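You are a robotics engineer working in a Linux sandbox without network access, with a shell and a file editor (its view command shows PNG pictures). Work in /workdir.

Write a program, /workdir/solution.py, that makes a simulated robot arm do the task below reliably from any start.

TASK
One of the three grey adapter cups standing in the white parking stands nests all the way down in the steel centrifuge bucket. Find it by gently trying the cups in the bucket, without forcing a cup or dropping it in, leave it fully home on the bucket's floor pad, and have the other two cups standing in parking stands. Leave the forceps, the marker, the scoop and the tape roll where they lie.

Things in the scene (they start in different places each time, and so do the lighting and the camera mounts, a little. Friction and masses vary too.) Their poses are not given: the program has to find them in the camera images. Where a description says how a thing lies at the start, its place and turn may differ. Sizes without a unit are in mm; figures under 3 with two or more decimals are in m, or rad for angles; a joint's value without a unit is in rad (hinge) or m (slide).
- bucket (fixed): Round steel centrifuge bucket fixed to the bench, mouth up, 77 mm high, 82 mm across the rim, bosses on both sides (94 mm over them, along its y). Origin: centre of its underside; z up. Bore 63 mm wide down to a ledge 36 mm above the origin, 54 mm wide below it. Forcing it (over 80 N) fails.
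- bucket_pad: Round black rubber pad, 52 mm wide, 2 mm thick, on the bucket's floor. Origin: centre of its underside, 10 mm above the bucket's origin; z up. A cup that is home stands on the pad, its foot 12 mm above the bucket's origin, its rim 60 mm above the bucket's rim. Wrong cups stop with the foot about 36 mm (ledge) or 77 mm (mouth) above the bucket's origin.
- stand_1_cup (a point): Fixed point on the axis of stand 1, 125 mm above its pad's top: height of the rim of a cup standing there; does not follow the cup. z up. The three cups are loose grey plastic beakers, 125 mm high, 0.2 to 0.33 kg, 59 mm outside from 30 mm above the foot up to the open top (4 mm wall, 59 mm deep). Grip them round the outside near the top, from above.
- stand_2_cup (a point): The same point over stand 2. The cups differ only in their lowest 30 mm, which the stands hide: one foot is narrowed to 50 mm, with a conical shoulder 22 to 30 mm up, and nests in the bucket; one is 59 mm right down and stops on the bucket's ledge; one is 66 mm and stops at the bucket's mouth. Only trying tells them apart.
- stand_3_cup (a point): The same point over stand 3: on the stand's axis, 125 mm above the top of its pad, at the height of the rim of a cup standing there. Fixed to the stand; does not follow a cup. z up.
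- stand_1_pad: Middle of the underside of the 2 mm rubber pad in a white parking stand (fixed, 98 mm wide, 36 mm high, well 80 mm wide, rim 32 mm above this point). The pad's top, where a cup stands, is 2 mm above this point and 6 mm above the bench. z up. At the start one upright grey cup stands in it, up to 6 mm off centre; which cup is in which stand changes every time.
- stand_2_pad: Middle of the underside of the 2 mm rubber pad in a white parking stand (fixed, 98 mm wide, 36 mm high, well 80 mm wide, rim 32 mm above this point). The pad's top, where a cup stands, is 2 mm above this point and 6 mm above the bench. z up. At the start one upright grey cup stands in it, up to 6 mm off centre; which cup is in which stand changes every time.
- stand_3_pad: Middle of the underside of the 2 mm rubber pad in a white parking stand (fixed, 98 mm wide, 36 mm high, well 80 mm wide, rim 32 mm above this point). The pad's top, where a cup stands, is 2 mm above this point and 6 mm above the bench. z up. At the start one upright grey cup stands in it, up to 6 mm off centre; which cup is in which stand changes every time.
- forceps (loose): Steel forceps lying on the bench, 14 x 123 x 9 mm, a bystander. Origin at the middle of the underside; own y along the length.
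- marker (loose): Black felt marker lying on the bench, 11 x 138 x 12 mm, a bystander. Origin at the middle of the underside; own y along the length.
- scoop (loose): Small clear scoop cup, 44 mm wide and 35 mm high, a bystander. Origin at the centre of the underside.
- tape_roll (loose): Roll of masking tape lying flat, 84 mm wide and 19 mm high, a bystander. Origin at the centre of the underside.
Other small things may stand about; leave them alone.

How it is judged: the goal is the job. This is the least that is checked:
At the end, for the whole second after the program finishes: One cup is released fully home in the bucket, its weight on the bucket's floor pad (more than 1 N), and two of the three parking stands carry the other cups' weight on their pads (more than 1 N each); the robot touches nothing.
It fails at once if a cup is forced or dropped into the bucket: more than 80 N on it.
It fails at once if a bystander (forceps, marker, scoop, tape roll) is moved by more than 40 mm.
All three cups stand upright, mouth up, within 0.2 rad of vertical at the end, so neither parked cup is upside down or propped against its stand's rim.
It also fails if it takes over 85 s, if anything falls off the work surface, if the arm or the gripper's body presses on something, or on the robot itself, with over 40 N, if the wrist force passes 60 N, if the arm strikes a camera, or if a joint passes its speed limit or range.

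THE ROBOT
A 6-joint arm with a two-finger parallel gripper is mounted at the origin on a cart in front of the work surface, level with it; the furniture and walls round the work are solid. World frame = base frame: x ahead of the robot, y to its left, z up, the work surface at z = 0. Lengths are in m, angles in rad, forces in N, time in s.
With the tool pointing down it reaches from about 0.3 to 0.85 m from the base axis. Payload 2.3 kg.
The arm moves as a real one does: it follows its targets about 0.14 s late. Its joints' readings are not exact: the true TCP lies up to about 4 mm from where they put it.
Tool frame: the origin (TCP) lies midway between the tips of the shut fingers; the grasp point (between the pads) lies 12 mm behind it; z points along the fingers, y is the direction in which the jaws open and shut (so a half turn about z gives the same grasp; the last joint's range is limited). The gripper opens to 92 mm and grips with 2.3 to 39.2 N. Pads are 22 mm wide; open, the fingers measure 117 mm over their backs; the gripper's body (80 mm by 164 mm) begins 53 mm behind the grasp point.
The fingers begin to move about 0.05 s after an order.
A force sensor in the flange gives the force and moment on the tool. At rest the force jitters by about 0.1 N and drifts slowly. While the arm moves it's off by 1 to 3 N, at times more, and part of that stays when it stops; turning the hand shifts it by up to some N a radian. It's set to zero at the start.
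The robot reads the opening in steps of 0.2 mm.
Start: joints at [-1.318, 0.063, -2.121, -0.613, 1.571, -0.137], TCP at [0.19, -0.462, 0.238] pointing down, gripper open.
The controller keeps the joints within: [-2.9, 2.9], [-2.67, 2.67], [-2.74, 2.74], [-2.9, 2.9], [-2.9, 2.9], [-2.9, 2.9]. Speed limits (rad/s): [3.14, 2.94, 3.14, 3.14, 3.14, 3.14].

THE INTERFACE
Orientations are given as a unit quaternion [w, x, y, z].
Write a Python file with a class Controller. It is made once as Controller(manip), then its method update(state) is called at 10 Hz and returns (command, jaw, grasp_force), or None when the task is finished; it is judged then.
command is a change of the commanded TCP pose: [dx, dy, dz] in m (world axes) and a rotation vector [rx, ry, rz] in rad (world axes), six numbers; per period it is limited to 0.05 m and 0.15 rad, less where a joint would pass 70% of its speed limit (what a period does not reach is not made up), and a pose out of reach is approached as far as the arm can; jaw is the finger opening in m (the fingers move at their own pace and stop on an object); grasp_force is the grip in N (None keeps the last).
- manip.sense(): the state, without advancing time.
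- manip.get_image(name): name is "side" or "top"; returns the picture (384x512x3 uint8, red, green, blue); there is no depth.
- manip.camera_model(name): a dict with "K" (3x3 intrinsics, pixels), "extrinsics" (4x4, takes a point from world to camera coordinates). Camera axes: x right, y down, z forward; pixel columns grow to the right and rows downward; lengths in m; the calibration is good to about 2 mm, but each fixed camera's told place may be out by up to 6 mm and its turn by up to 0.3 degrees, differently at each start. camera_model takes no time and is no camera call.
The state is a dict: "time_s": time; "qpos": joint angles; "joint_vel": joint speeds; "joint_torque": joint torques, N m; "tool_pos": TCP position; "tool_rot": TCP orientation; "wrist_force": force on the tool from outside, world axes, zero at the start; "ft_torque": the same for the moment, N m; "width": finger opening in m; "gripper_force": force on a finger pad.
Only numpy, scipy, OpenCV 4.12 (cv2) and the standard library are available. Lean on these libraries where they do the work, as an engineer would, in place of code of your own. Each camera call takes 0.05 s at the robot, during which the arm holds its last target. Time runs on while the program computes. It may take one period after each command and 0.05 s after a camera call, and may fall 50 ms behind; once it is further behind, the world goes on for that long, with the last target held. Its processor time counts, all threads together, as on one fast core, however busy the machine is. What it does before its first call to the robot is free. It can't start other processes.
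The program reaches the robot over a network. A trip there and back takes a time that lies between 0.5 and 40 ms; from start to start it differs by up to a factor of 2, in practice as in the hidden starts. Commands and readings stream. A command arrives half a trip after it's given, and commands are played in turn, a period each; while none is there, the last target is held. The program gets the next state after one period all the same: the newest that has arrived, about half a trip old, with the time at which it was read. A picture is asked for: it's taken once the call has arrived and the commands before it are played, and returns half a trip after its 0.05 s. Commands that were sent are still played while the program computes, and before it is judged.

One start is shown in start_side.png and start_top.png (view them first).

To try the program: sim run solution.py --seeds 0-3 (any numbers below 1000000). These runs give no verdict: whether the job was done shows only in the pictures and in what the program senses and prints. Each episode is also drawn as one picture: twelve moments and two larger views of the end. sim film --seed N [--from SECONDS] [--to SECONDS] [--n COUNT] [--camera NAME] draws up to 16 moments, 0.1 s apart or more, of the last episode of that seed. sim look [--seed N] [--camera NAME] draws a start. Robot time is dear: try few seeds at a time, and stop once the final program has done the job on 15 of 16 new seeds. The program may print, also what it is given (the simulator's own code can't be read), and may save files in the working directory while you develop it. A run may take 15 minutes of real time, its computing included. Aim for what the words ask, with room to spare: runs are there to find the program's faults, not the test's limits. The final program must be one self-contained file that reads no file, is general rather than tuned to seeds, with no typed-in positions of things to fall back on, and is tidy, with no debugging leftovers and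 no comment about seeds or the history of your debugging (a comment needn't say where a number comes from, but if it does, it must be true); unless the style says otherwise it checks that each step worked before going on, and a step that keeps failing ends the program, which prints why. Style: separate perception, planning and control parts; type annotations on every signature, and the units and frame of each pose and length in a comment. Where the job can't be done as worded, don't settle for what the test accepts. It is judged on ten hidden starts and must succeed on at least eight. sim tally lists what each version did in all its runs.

View /workdir/start_side.png

View /workdir/start_top.png

```bash
cd /workdir; ls -la; sim --help; sim run --help; sim look --help; python3 -c "import cv2,scipy,numpy;print(cv2.__version__,scipy.__version__,numpy.__version__)"; nproc
```

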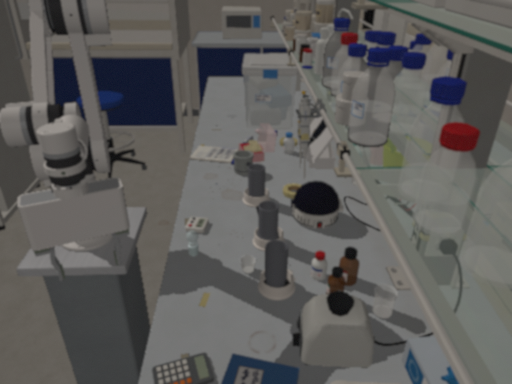

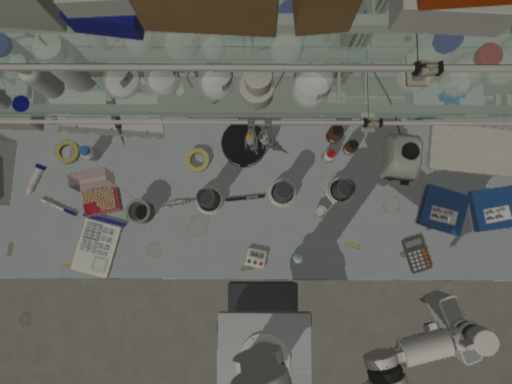

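```text
total 456
drwxr-xr-x  3 agent agent   4096 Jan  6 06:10 .
drwxr-xr-x 23 root  root    4096 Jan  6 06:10 ..
drwxr-xr-x  2 agent agent   4096 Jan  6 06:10 pics
-rw-r--r--  1 agent agent 225411 Jan  1  1970 start_side.png
-rw-r--r--  1 agent agent 222700 Jan  1  1970 start_top.png
usage: sim [-h] {run,look,film,tally} ...

positional arguments:
  {run,look,film,tally}

options:
  -h, --help            show this help message and exit
usage: sim run [-h] [--seeds SEEDS] [--film] program

positional arguments:
  program

options:
  -h, --help     show this help message and exit
  --seeds SEEDS
  --film
usage: sim look [-h] [--seed SEED] [--camera CAMERA]

options:
  -h, --help       show this help message and exit
  --seed SEED
  --camera CAMERA
4.12.0 1.16.1 2.3.5
4
```

```bash
cd /workdir; cat > grab.py <<'E'
import numpy as np, cv2, pickle, time, os
class Controller:
    def __init__(s, m):
        s.m=m
    def update(s, st):
        d={n:(s.m.get_image(n), s.m.camera_model(n)) for n in ('top','side')}
        d['top2']=s.m.get_image('top')
        os.makedirs('data',exist_ok=True)
        k=len(os.listdir('data'))
        pickle.dump(d,open(f'data/{time.time_ns()}.pkl','wb'))
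        print(st); print(d['top'][1],d['side'][1])
        return None
E
sim run grab.py --seeds 0-1; ls data pics; sim look --seed 2; sim tally
python3 -c "
import cv2
a=cv2.imread('start_top.png')[130:290,90:390];cv2.imwrite('z1.png',cv2.resize(a,None,fx=5,fy=5,interpolation=cv2.INTER_CUBIC))
a=cv2.imread('start_side.png')[120:320,170:370];cv2.imwrite('z2.png',cv2.resize(a,None,fx=5,fy=5,interpolation=cv2.INTER_CUBIC))"
```

View /workdir/z1.png

View /workdir/z2.png

```text
seed 0: ran (1.49 s)
  peaks (forces smoothed over 0.04 s; joint_speed as a share of its limit): {'wrist_N': 0.01, 'joint_speed': 0.0}
  printed:
    {'time_s': 0.0, 'qpos': array([-1.31800176,  0.06341664, -2.12078642, -0.612561  ,  1.5708    ,
           -0.13700429]), 'joint_vel': array([ 0.00034678, -0.00020585, -0.00106427, -0.00023533, -0.00047736,
           -0.00034617]), 'joint_torque': array([ 6.08166955e-03, -1.81799948e+01,  1.58275170e+01, -3.70941549e+00,
           -1.98858080e-03,  3.85972563e-03]), 'tool_pos': array([ 0.1899632 , -0.46229468,  0.238269  ]), 'tool_rot': array([-2.82576864e-04,  8.30663027e-01, -5.56775320e-01, -3.14587791e-04]), 'wrist_force': array([0., 0., 0.]), 'ft_torque': array([-2.88909522e-05, -4.06504928e-04,  2.45899059e-04]), 'gripper_force': 0.0, 'width': 0.091798}
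    {'K': array([[407.0919521 ,   0.        , 256.42905008],
           [  0.        , 407.0919521 , 192.80537645],
           [  0.        ,   0.        ,   1.        ]]), 'extrinsics': array([[ 0.00268195, -0.99999514,  0.00158839,  0.04197639],
           [-0.99732808, -0.00279075, -0.0729994 ,  0.54483345],
           [ 0.07300348, -0.00138837, -0.99733072,  1.3773056 ],
           [ 0.        ,  0.        ,  0.        ,  1.        ]])} {'K': array([[421.99331766,   0.        , 262.10099687],
           [  0.        , 421.99331766, 192.81906918],
           [  0.        ,   0.        ,   1.        ]]), 'extrinsics': array([[ 0.9965557 , -0.08046382, -0.02005779, -0.51432048],
           [-0.0585209 , -0.51101511, -0.85757732,  0.12878432],
           [ 0.05875411,  0.85579736, -0.51396384,  1.31444109],
           [ 0.        ,  0.        ,  0.        ,  1.        ]])}
seed 1: ran (1.47 s)
  peaks (forces smoothed over 0.04 s; joint_speed as a share of its limit): {'wrist_N': 0.01, 'joint_speed': 0.0}
  printed:
    {'time_s': 0.0, 'qpos': array([-1.31799962,  0.06341859, -2.12078939, -0.61256312,  1.5708006 ,
           -0.13699866]), 'joint_vel': array([-2.02995301e-04,  1.81707654e-04, -9.47009238e-04,  6.24640090e-05,
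            1.05248968e-03,  3.47516569e-04]), 'joint_torque': array([ 8.22088907e-03, -1.81929307e+01,  1.58323995e+01, -3.70795049e+00,
            8.91240575e-03,  9.10022838e-03]), 'tool_pos': array([ 0.18996411, -0.46229346,  0.23826707]), 'tool_rot': array([-2.83732965e-04,  8.30662050e-01, -5.56776776e-01, -3.15435897e-04]), 'wrist_force': array([0., 0., 0.]), 'ft_torque': array([0.00471162, 0.0031409 , 0.00177539]), 'gripper_force': 0.0, 'width': 0.091798}
    {'K': array([[407.0919521 ,   0.        , 256.42905008],
           [  0.        , 407.0919521 , 192.80537645],
           [  0.        ,   0.        ,   1.        ]]), 'extrinsics': array([[-0.01929937, -0.99979803,  0.00560713,  0.03535151],
           [-0.99863979,  0.01900471, -0.04855293,  0.50963541],
           [ 0.04843656, -0.00653654, -0.99880487,  1.3859616 ],
           [ 0.        ,  0.        ,  0.        ,  1.        ]])} {'K': array([[421.99331766,   0.        , 262.10099687],
           [  0.        , 421.99331766, 192.81906918],
           [  0.        ,   0.        ,   1.        ]]), 'extrinsics': array([[ 0.99807135, -0.06132429, -0.00963913, -0.51902965],
           [-0.04131124, -0.54024141, -0.84049545,  0.09867452],
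           [ 0.04633533,  0.83927263, -0.54173285,  1.33086194],
           [ 0.        ,  0.        ,  0.        ,  1.        ]])}
2 run
data:
1799215876577073847.pkl
1799215876596934935.pkl

pics:
picture: /workdir/pics/look_1.png
version 1, grab.py: 2 runs, on seeds 0-1; peak wrist force 0 N, highest fall 0 mm
The program as it stands hasn't run.
```

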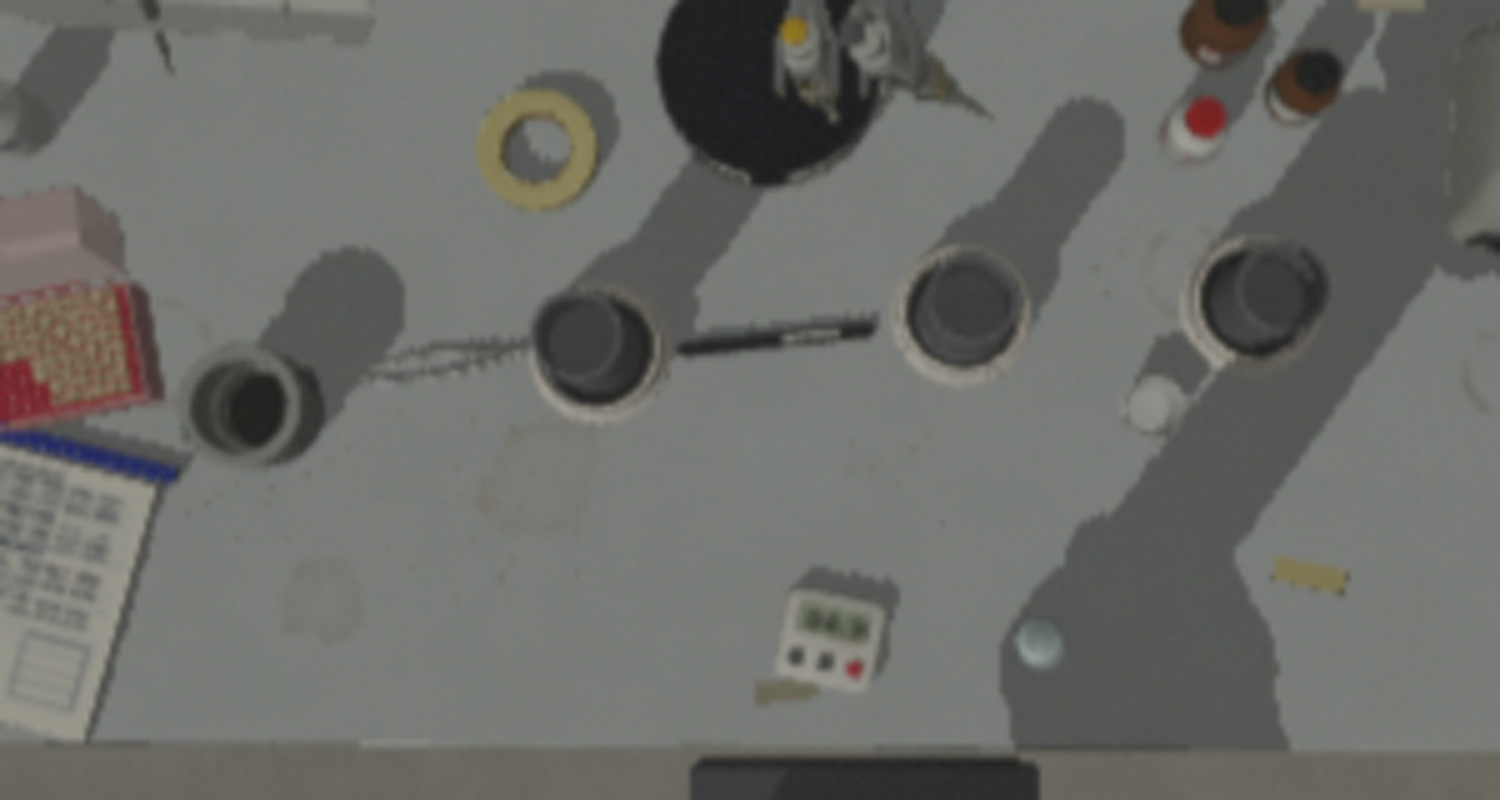

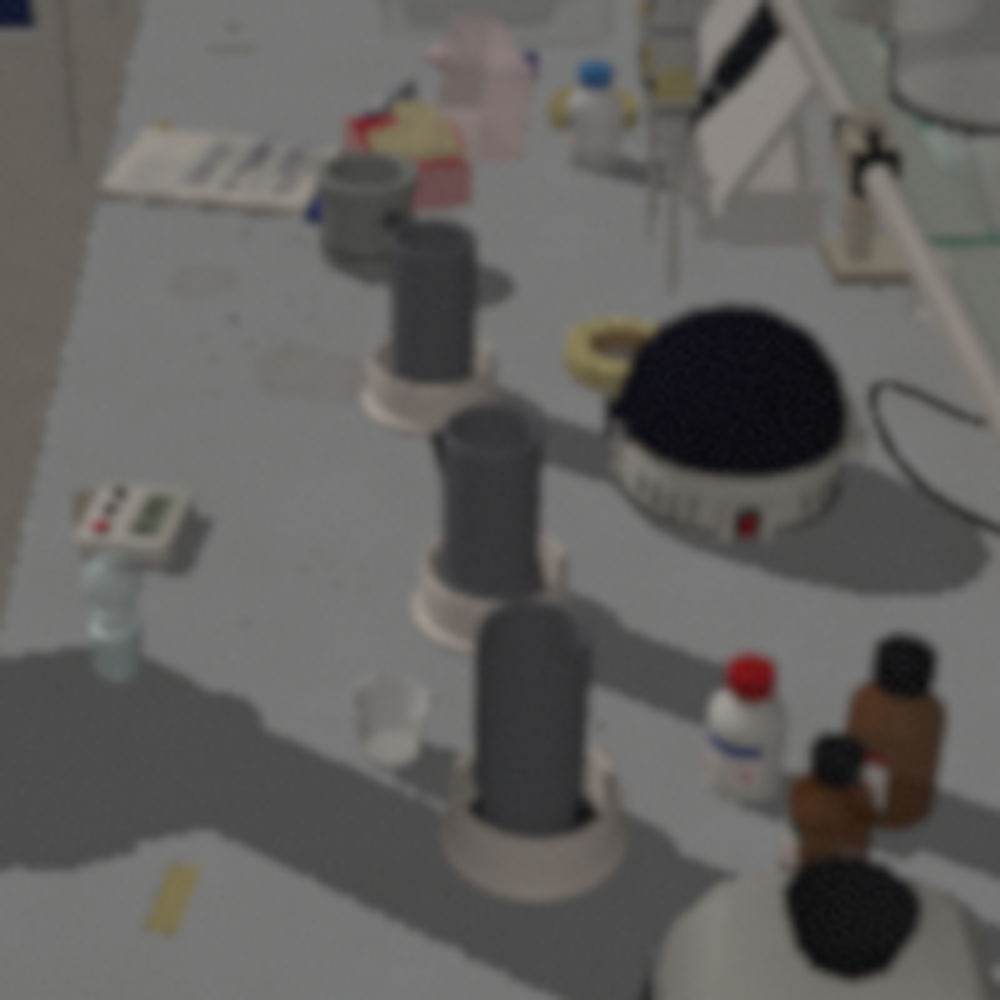

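```bash
cd /workdir; sed -i '/print(st)/d' grab.py; sim run grab.py --seeds 2-15 | grep -c ran; python3 -c "
import cv2,pickle,glob,numpy as np
fs=sorted(glob.glob('data/*'))
T=[];S=[]
for i,f in enumerate(fs):
    d=pickle.load(open(f,'rb'))
    T.append(cv2.resize(d['top'][0][130:280,70:440,::-1],None,fx=2,fy=2,interpolation=cv2.INTER_CUBIC))
    S.append(cv2.resize(d['side'][0][110:340,170:370,::-1],None,fx=2,fy=2,interpolation=cv2.INTER_CUBIC))
    for n in ('top','side'):
        E=d[n][1]['extrinsics'];print(i,n,(-E[:3,:3].T@E[:3,3]).round(3),end=' ')
    print(np.std(d['top'][0].astype(float)-d['top2'])/1.414)
for k in range(2):
  cv2.imwrite(f'zt{k}.png',np.vstack([np.hstack(T[8*k+2*r:8*k+2*r+2]) for r in range(4)]))
  cv2.imwrite(f'zs{k}.png',np.vstack([np.hstack(S[8*k+4*r:8*k+4*r+4]) for r in range(2)]))
"
```

View /workdir/zt0.png

View /workdir/zt1.png

View /workdir/zs0.png

View /workdir/pics/look_1.png

```text
14
0 top [0.443 0.045 1.413] 0 side [ 0.443 -1.1    0.776] 0.6723822722854704
1 top [0.442 0.035 1.409] 1 side [ 0.46  -1.095  0.799] 0.6861229702568177
2 top [0.429 0.027 1.438] 2 side [ 0.466 -1.101  0.794] 0.689022762091984
3 top [0.444 0.027 1.433] 3 side [ 0.442 -1.103  0.791] 0.6819769454222147
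4 top [0.419 0.033 1.435] 4 side [ 0.471 -1.106  0.785] 0.7274359279874466
5 top [0.445 0.033 1.405] 5 side [ 0.449 -1.094  0.799] 0.707890104365958
6 top [0.427 0.014 1.436] 6 side [ 0.446 -1.106  0.8  ] 0.7030288914600474
7 top [0.444 0.044 1.406] 7 side [ 0.445 -1.119  0.77 ] 0.7499571410168796
8 top [0.417 0.028 1.433] 8 side [ 0.462 -1.12   0.783] 0.6938909516881158
9 top [0.418 0.04  1.427] 9 side [ 0.471 -1.092  0.793] 0.6998085898115683
10 top [0.432 0.029 1.439] 10 side [ 0.457 -1.08   0.776] 0.6304961477387757
11 top [0.42  0.032 1.407] 11 side [ 0.448 -1.103  0.781] 0.6921974314570007
12 top [0.424 0.025 1.438] 12 side [ 0.466 -1.112  0.795] 0.7062025717434371
13 top [0.443 0.019 1.415] 13 side [ 0.47  -1.118  0.78 ] 0.6311592698278322
14 top [0.419 0.029 1.407] 14 side [ 0.476 -1.086  0.78 ] 0.6553136428072825
15 top [0.423 0.018 1.406] 15 side [ 0.475 -1.117  0.793] 0.6387659268221215
```

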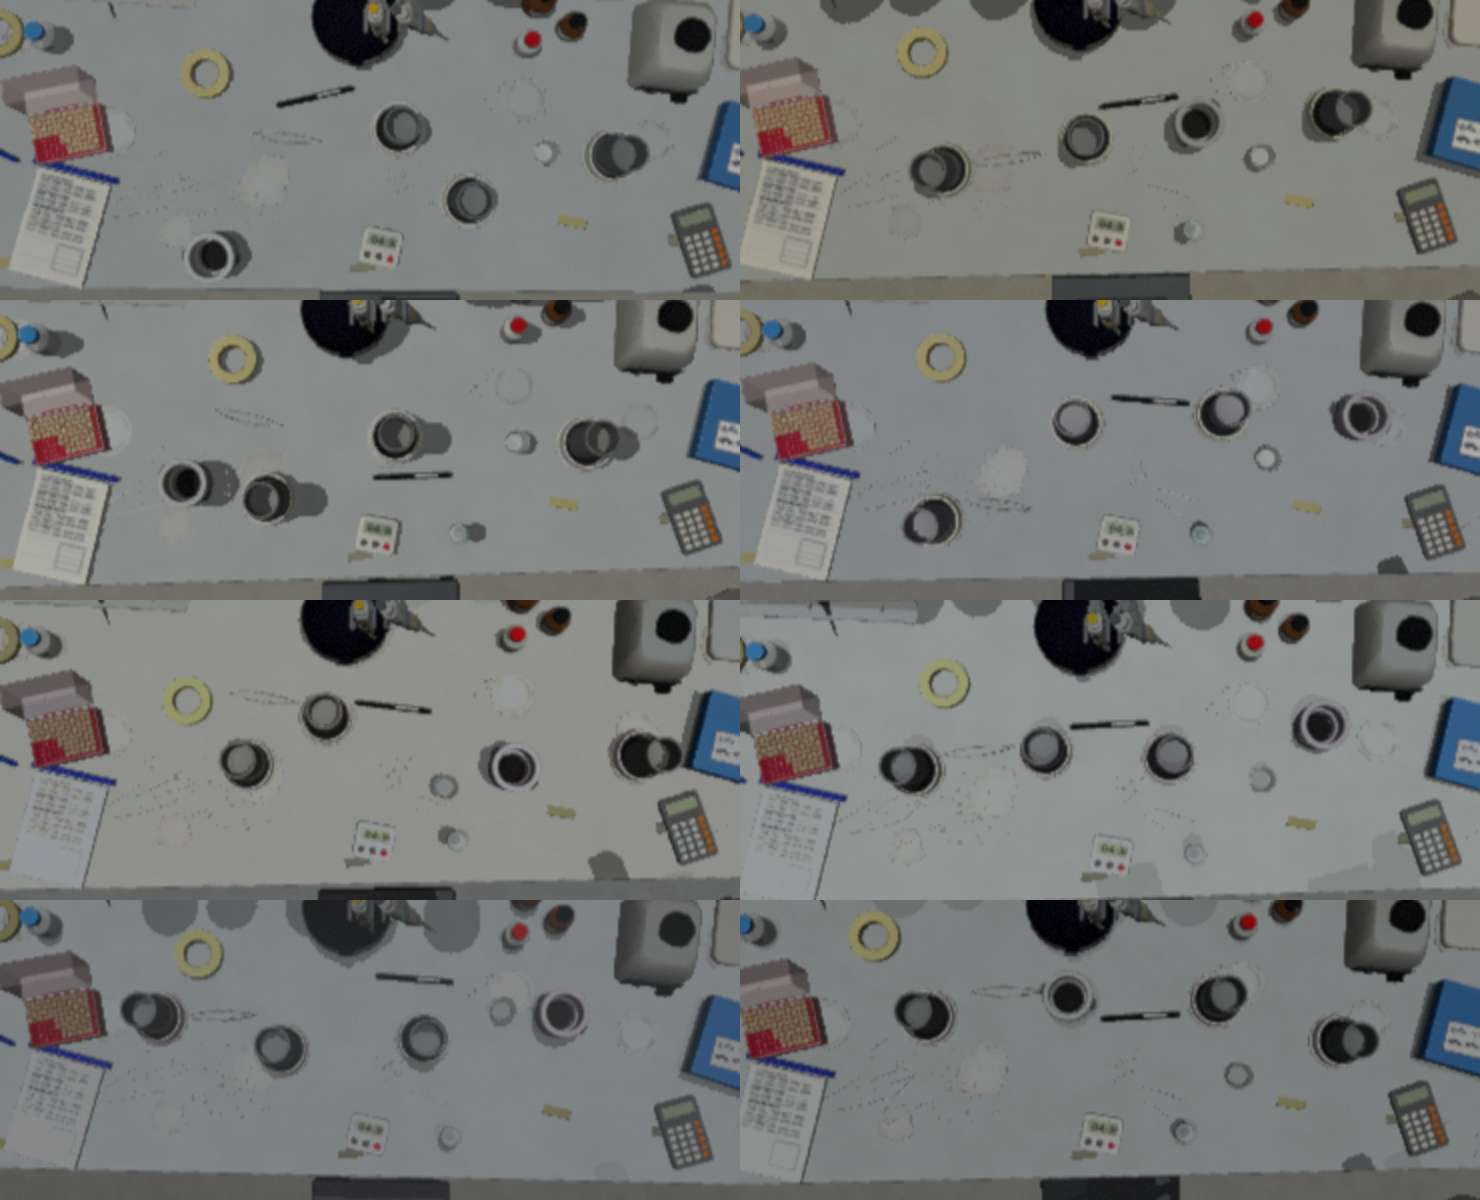

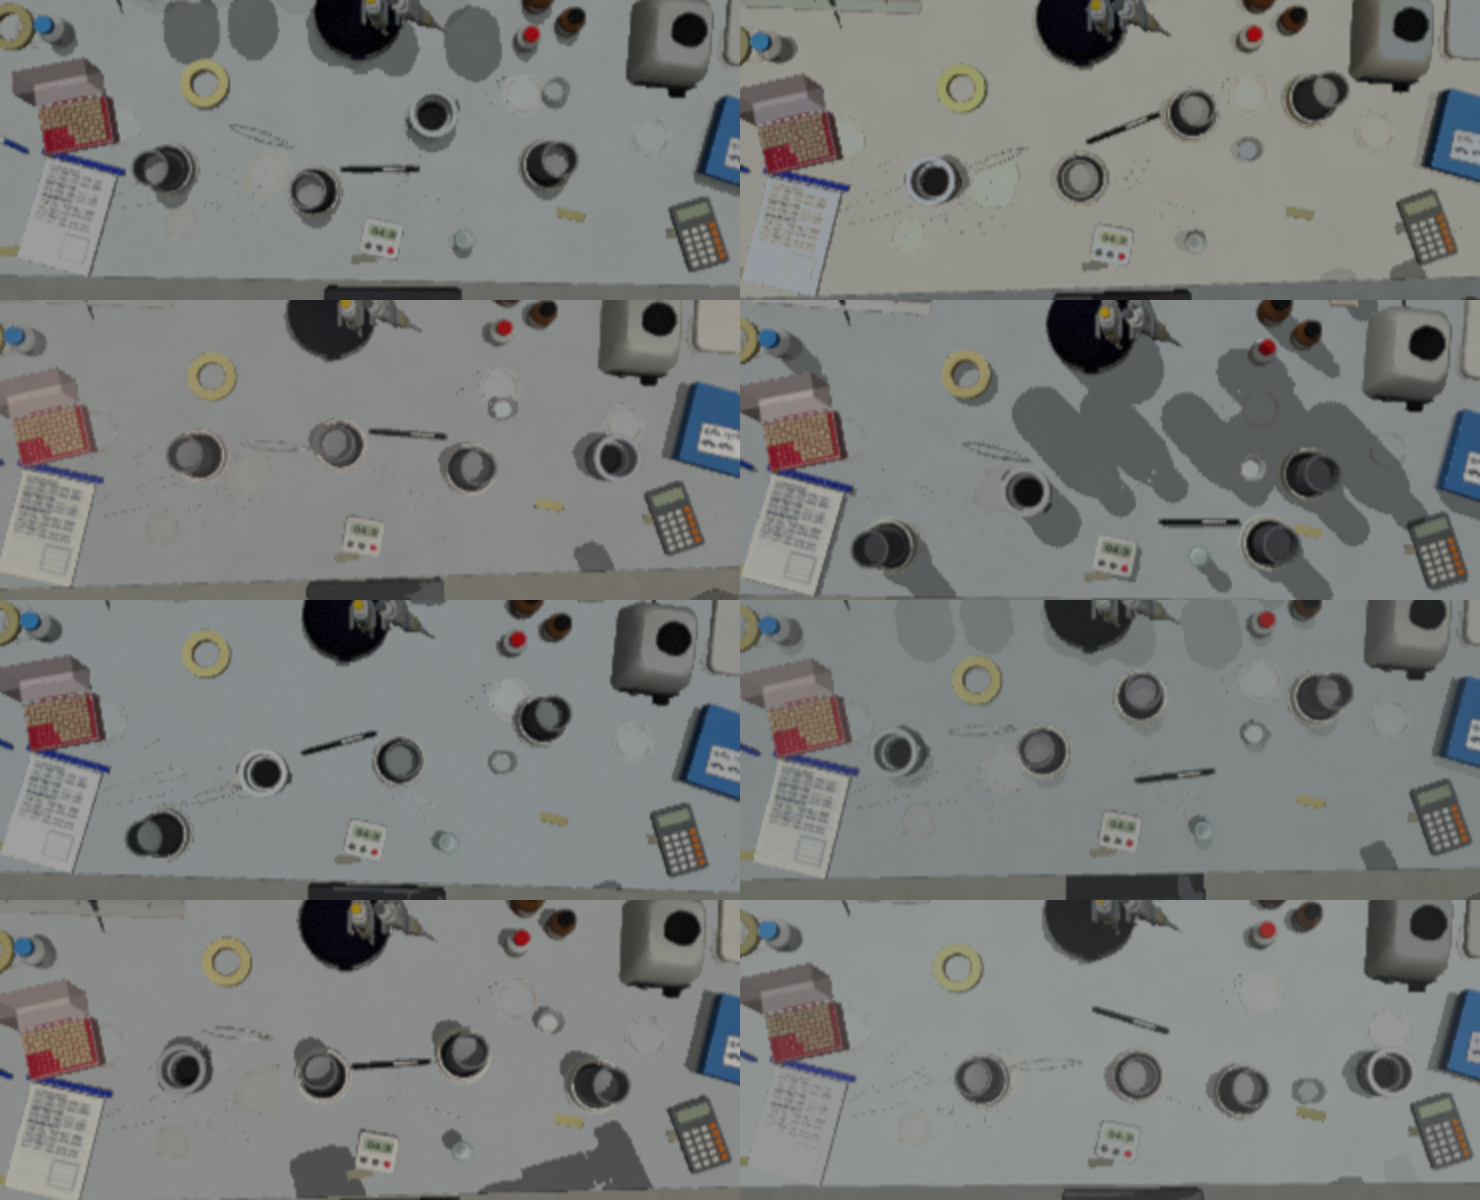

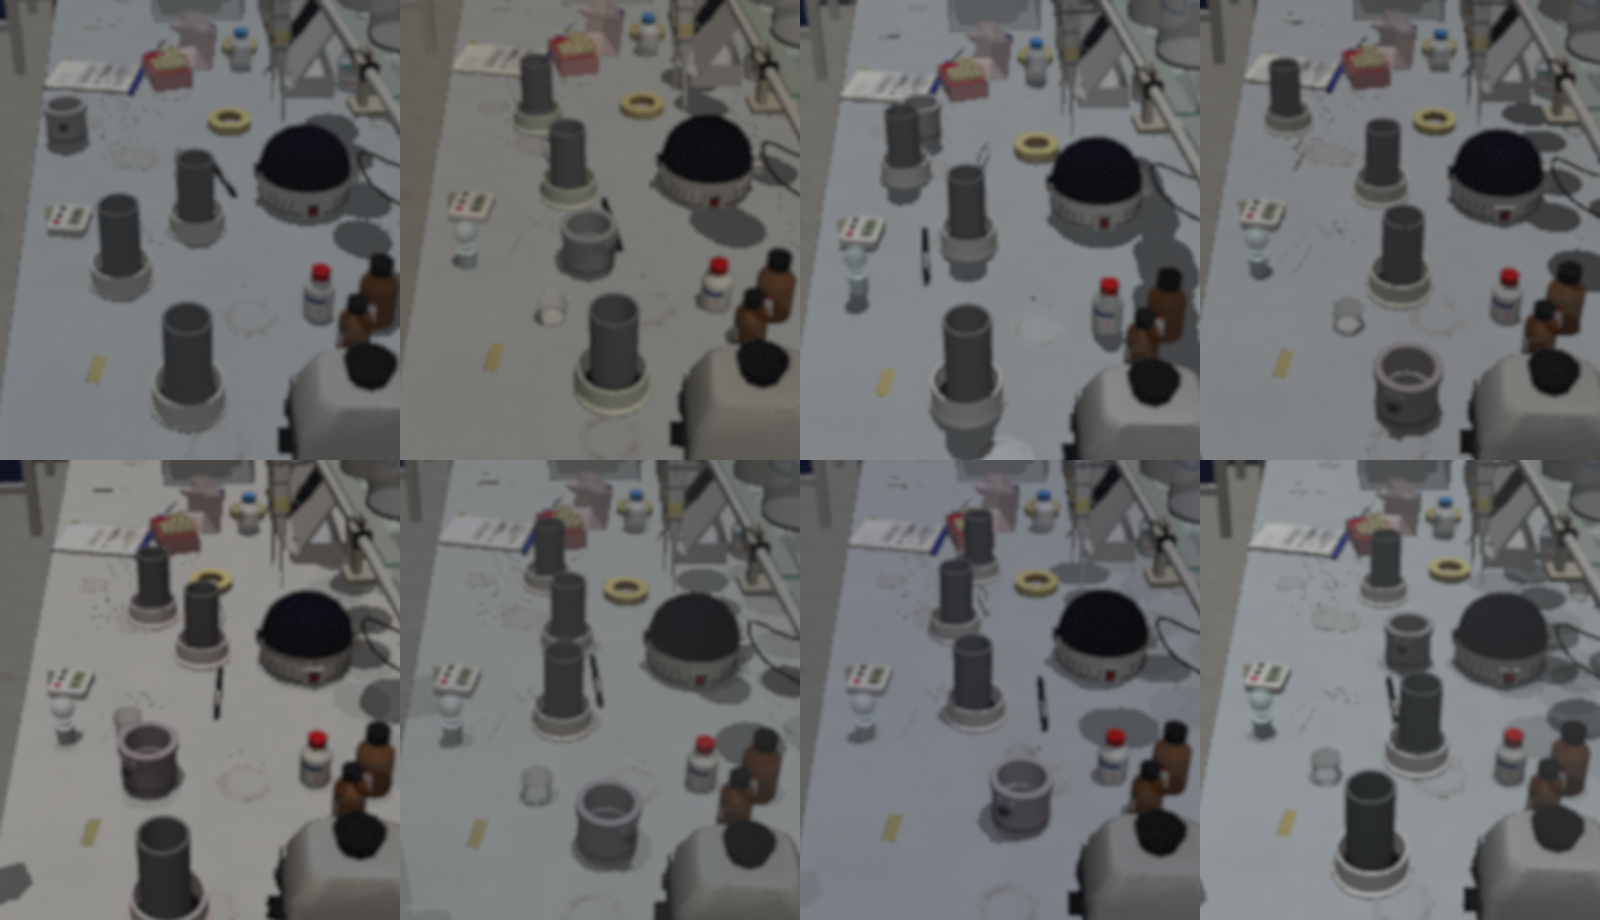

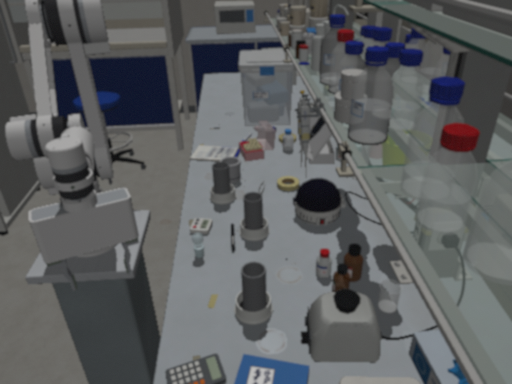

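```bash
cd /workdir; python3 -c "
import cv2,pickle,glob,numpy as np
fs=sorted(glob.glob('data/*'))
T=[]
for i in (0,3,6,11,13,14):
    d=pickle.load(open(fs[i],'rb'))
    T.append(cv2.resize(np.clip(d['top'][0][165:275,120:420,::-1]*1.5,0,255).astype('uint8'),None,fx=3.3,fy=3.3,interpolation=cv2.INTER_CUBIC))
cv2.imwrite('z1.png',np.vstack([np.hstack(T[2*r:2*r+2]) for r in range(3)]))
d=pickle.load(open(fs[0],'rb'))
out=[]
for n in ('top','side'):
    im=cv2.resize(d[n][0][...,::-1],None,fx=2,fy=2,interpolation=cv2.INTER_CUBIC);K=d[n][1]['K'];E=d[n][1]['extrinsics']
    def pr(p):
        q=K@(E[:3,:3]@p+E[:3,3]);return tuple(int(v) for v in (2*q[:2]/q[2]))
    for x,z,c in ((0.7,0.3,(0,0,255)),(0.7,0.4,(0,255,0)),(0.7,0.5,(255,0,0)),(0.7,0,(0,255,255))):
        cv2.line(im,pr(np.array([x,-.7,z])),pr(np.array([x,.7,z])),c,1)
    out.append(im)
cv2.imwrite('z2.png',np.hstack(out))
"
```

View /workdir/z1.png

View /workdir/z2.png

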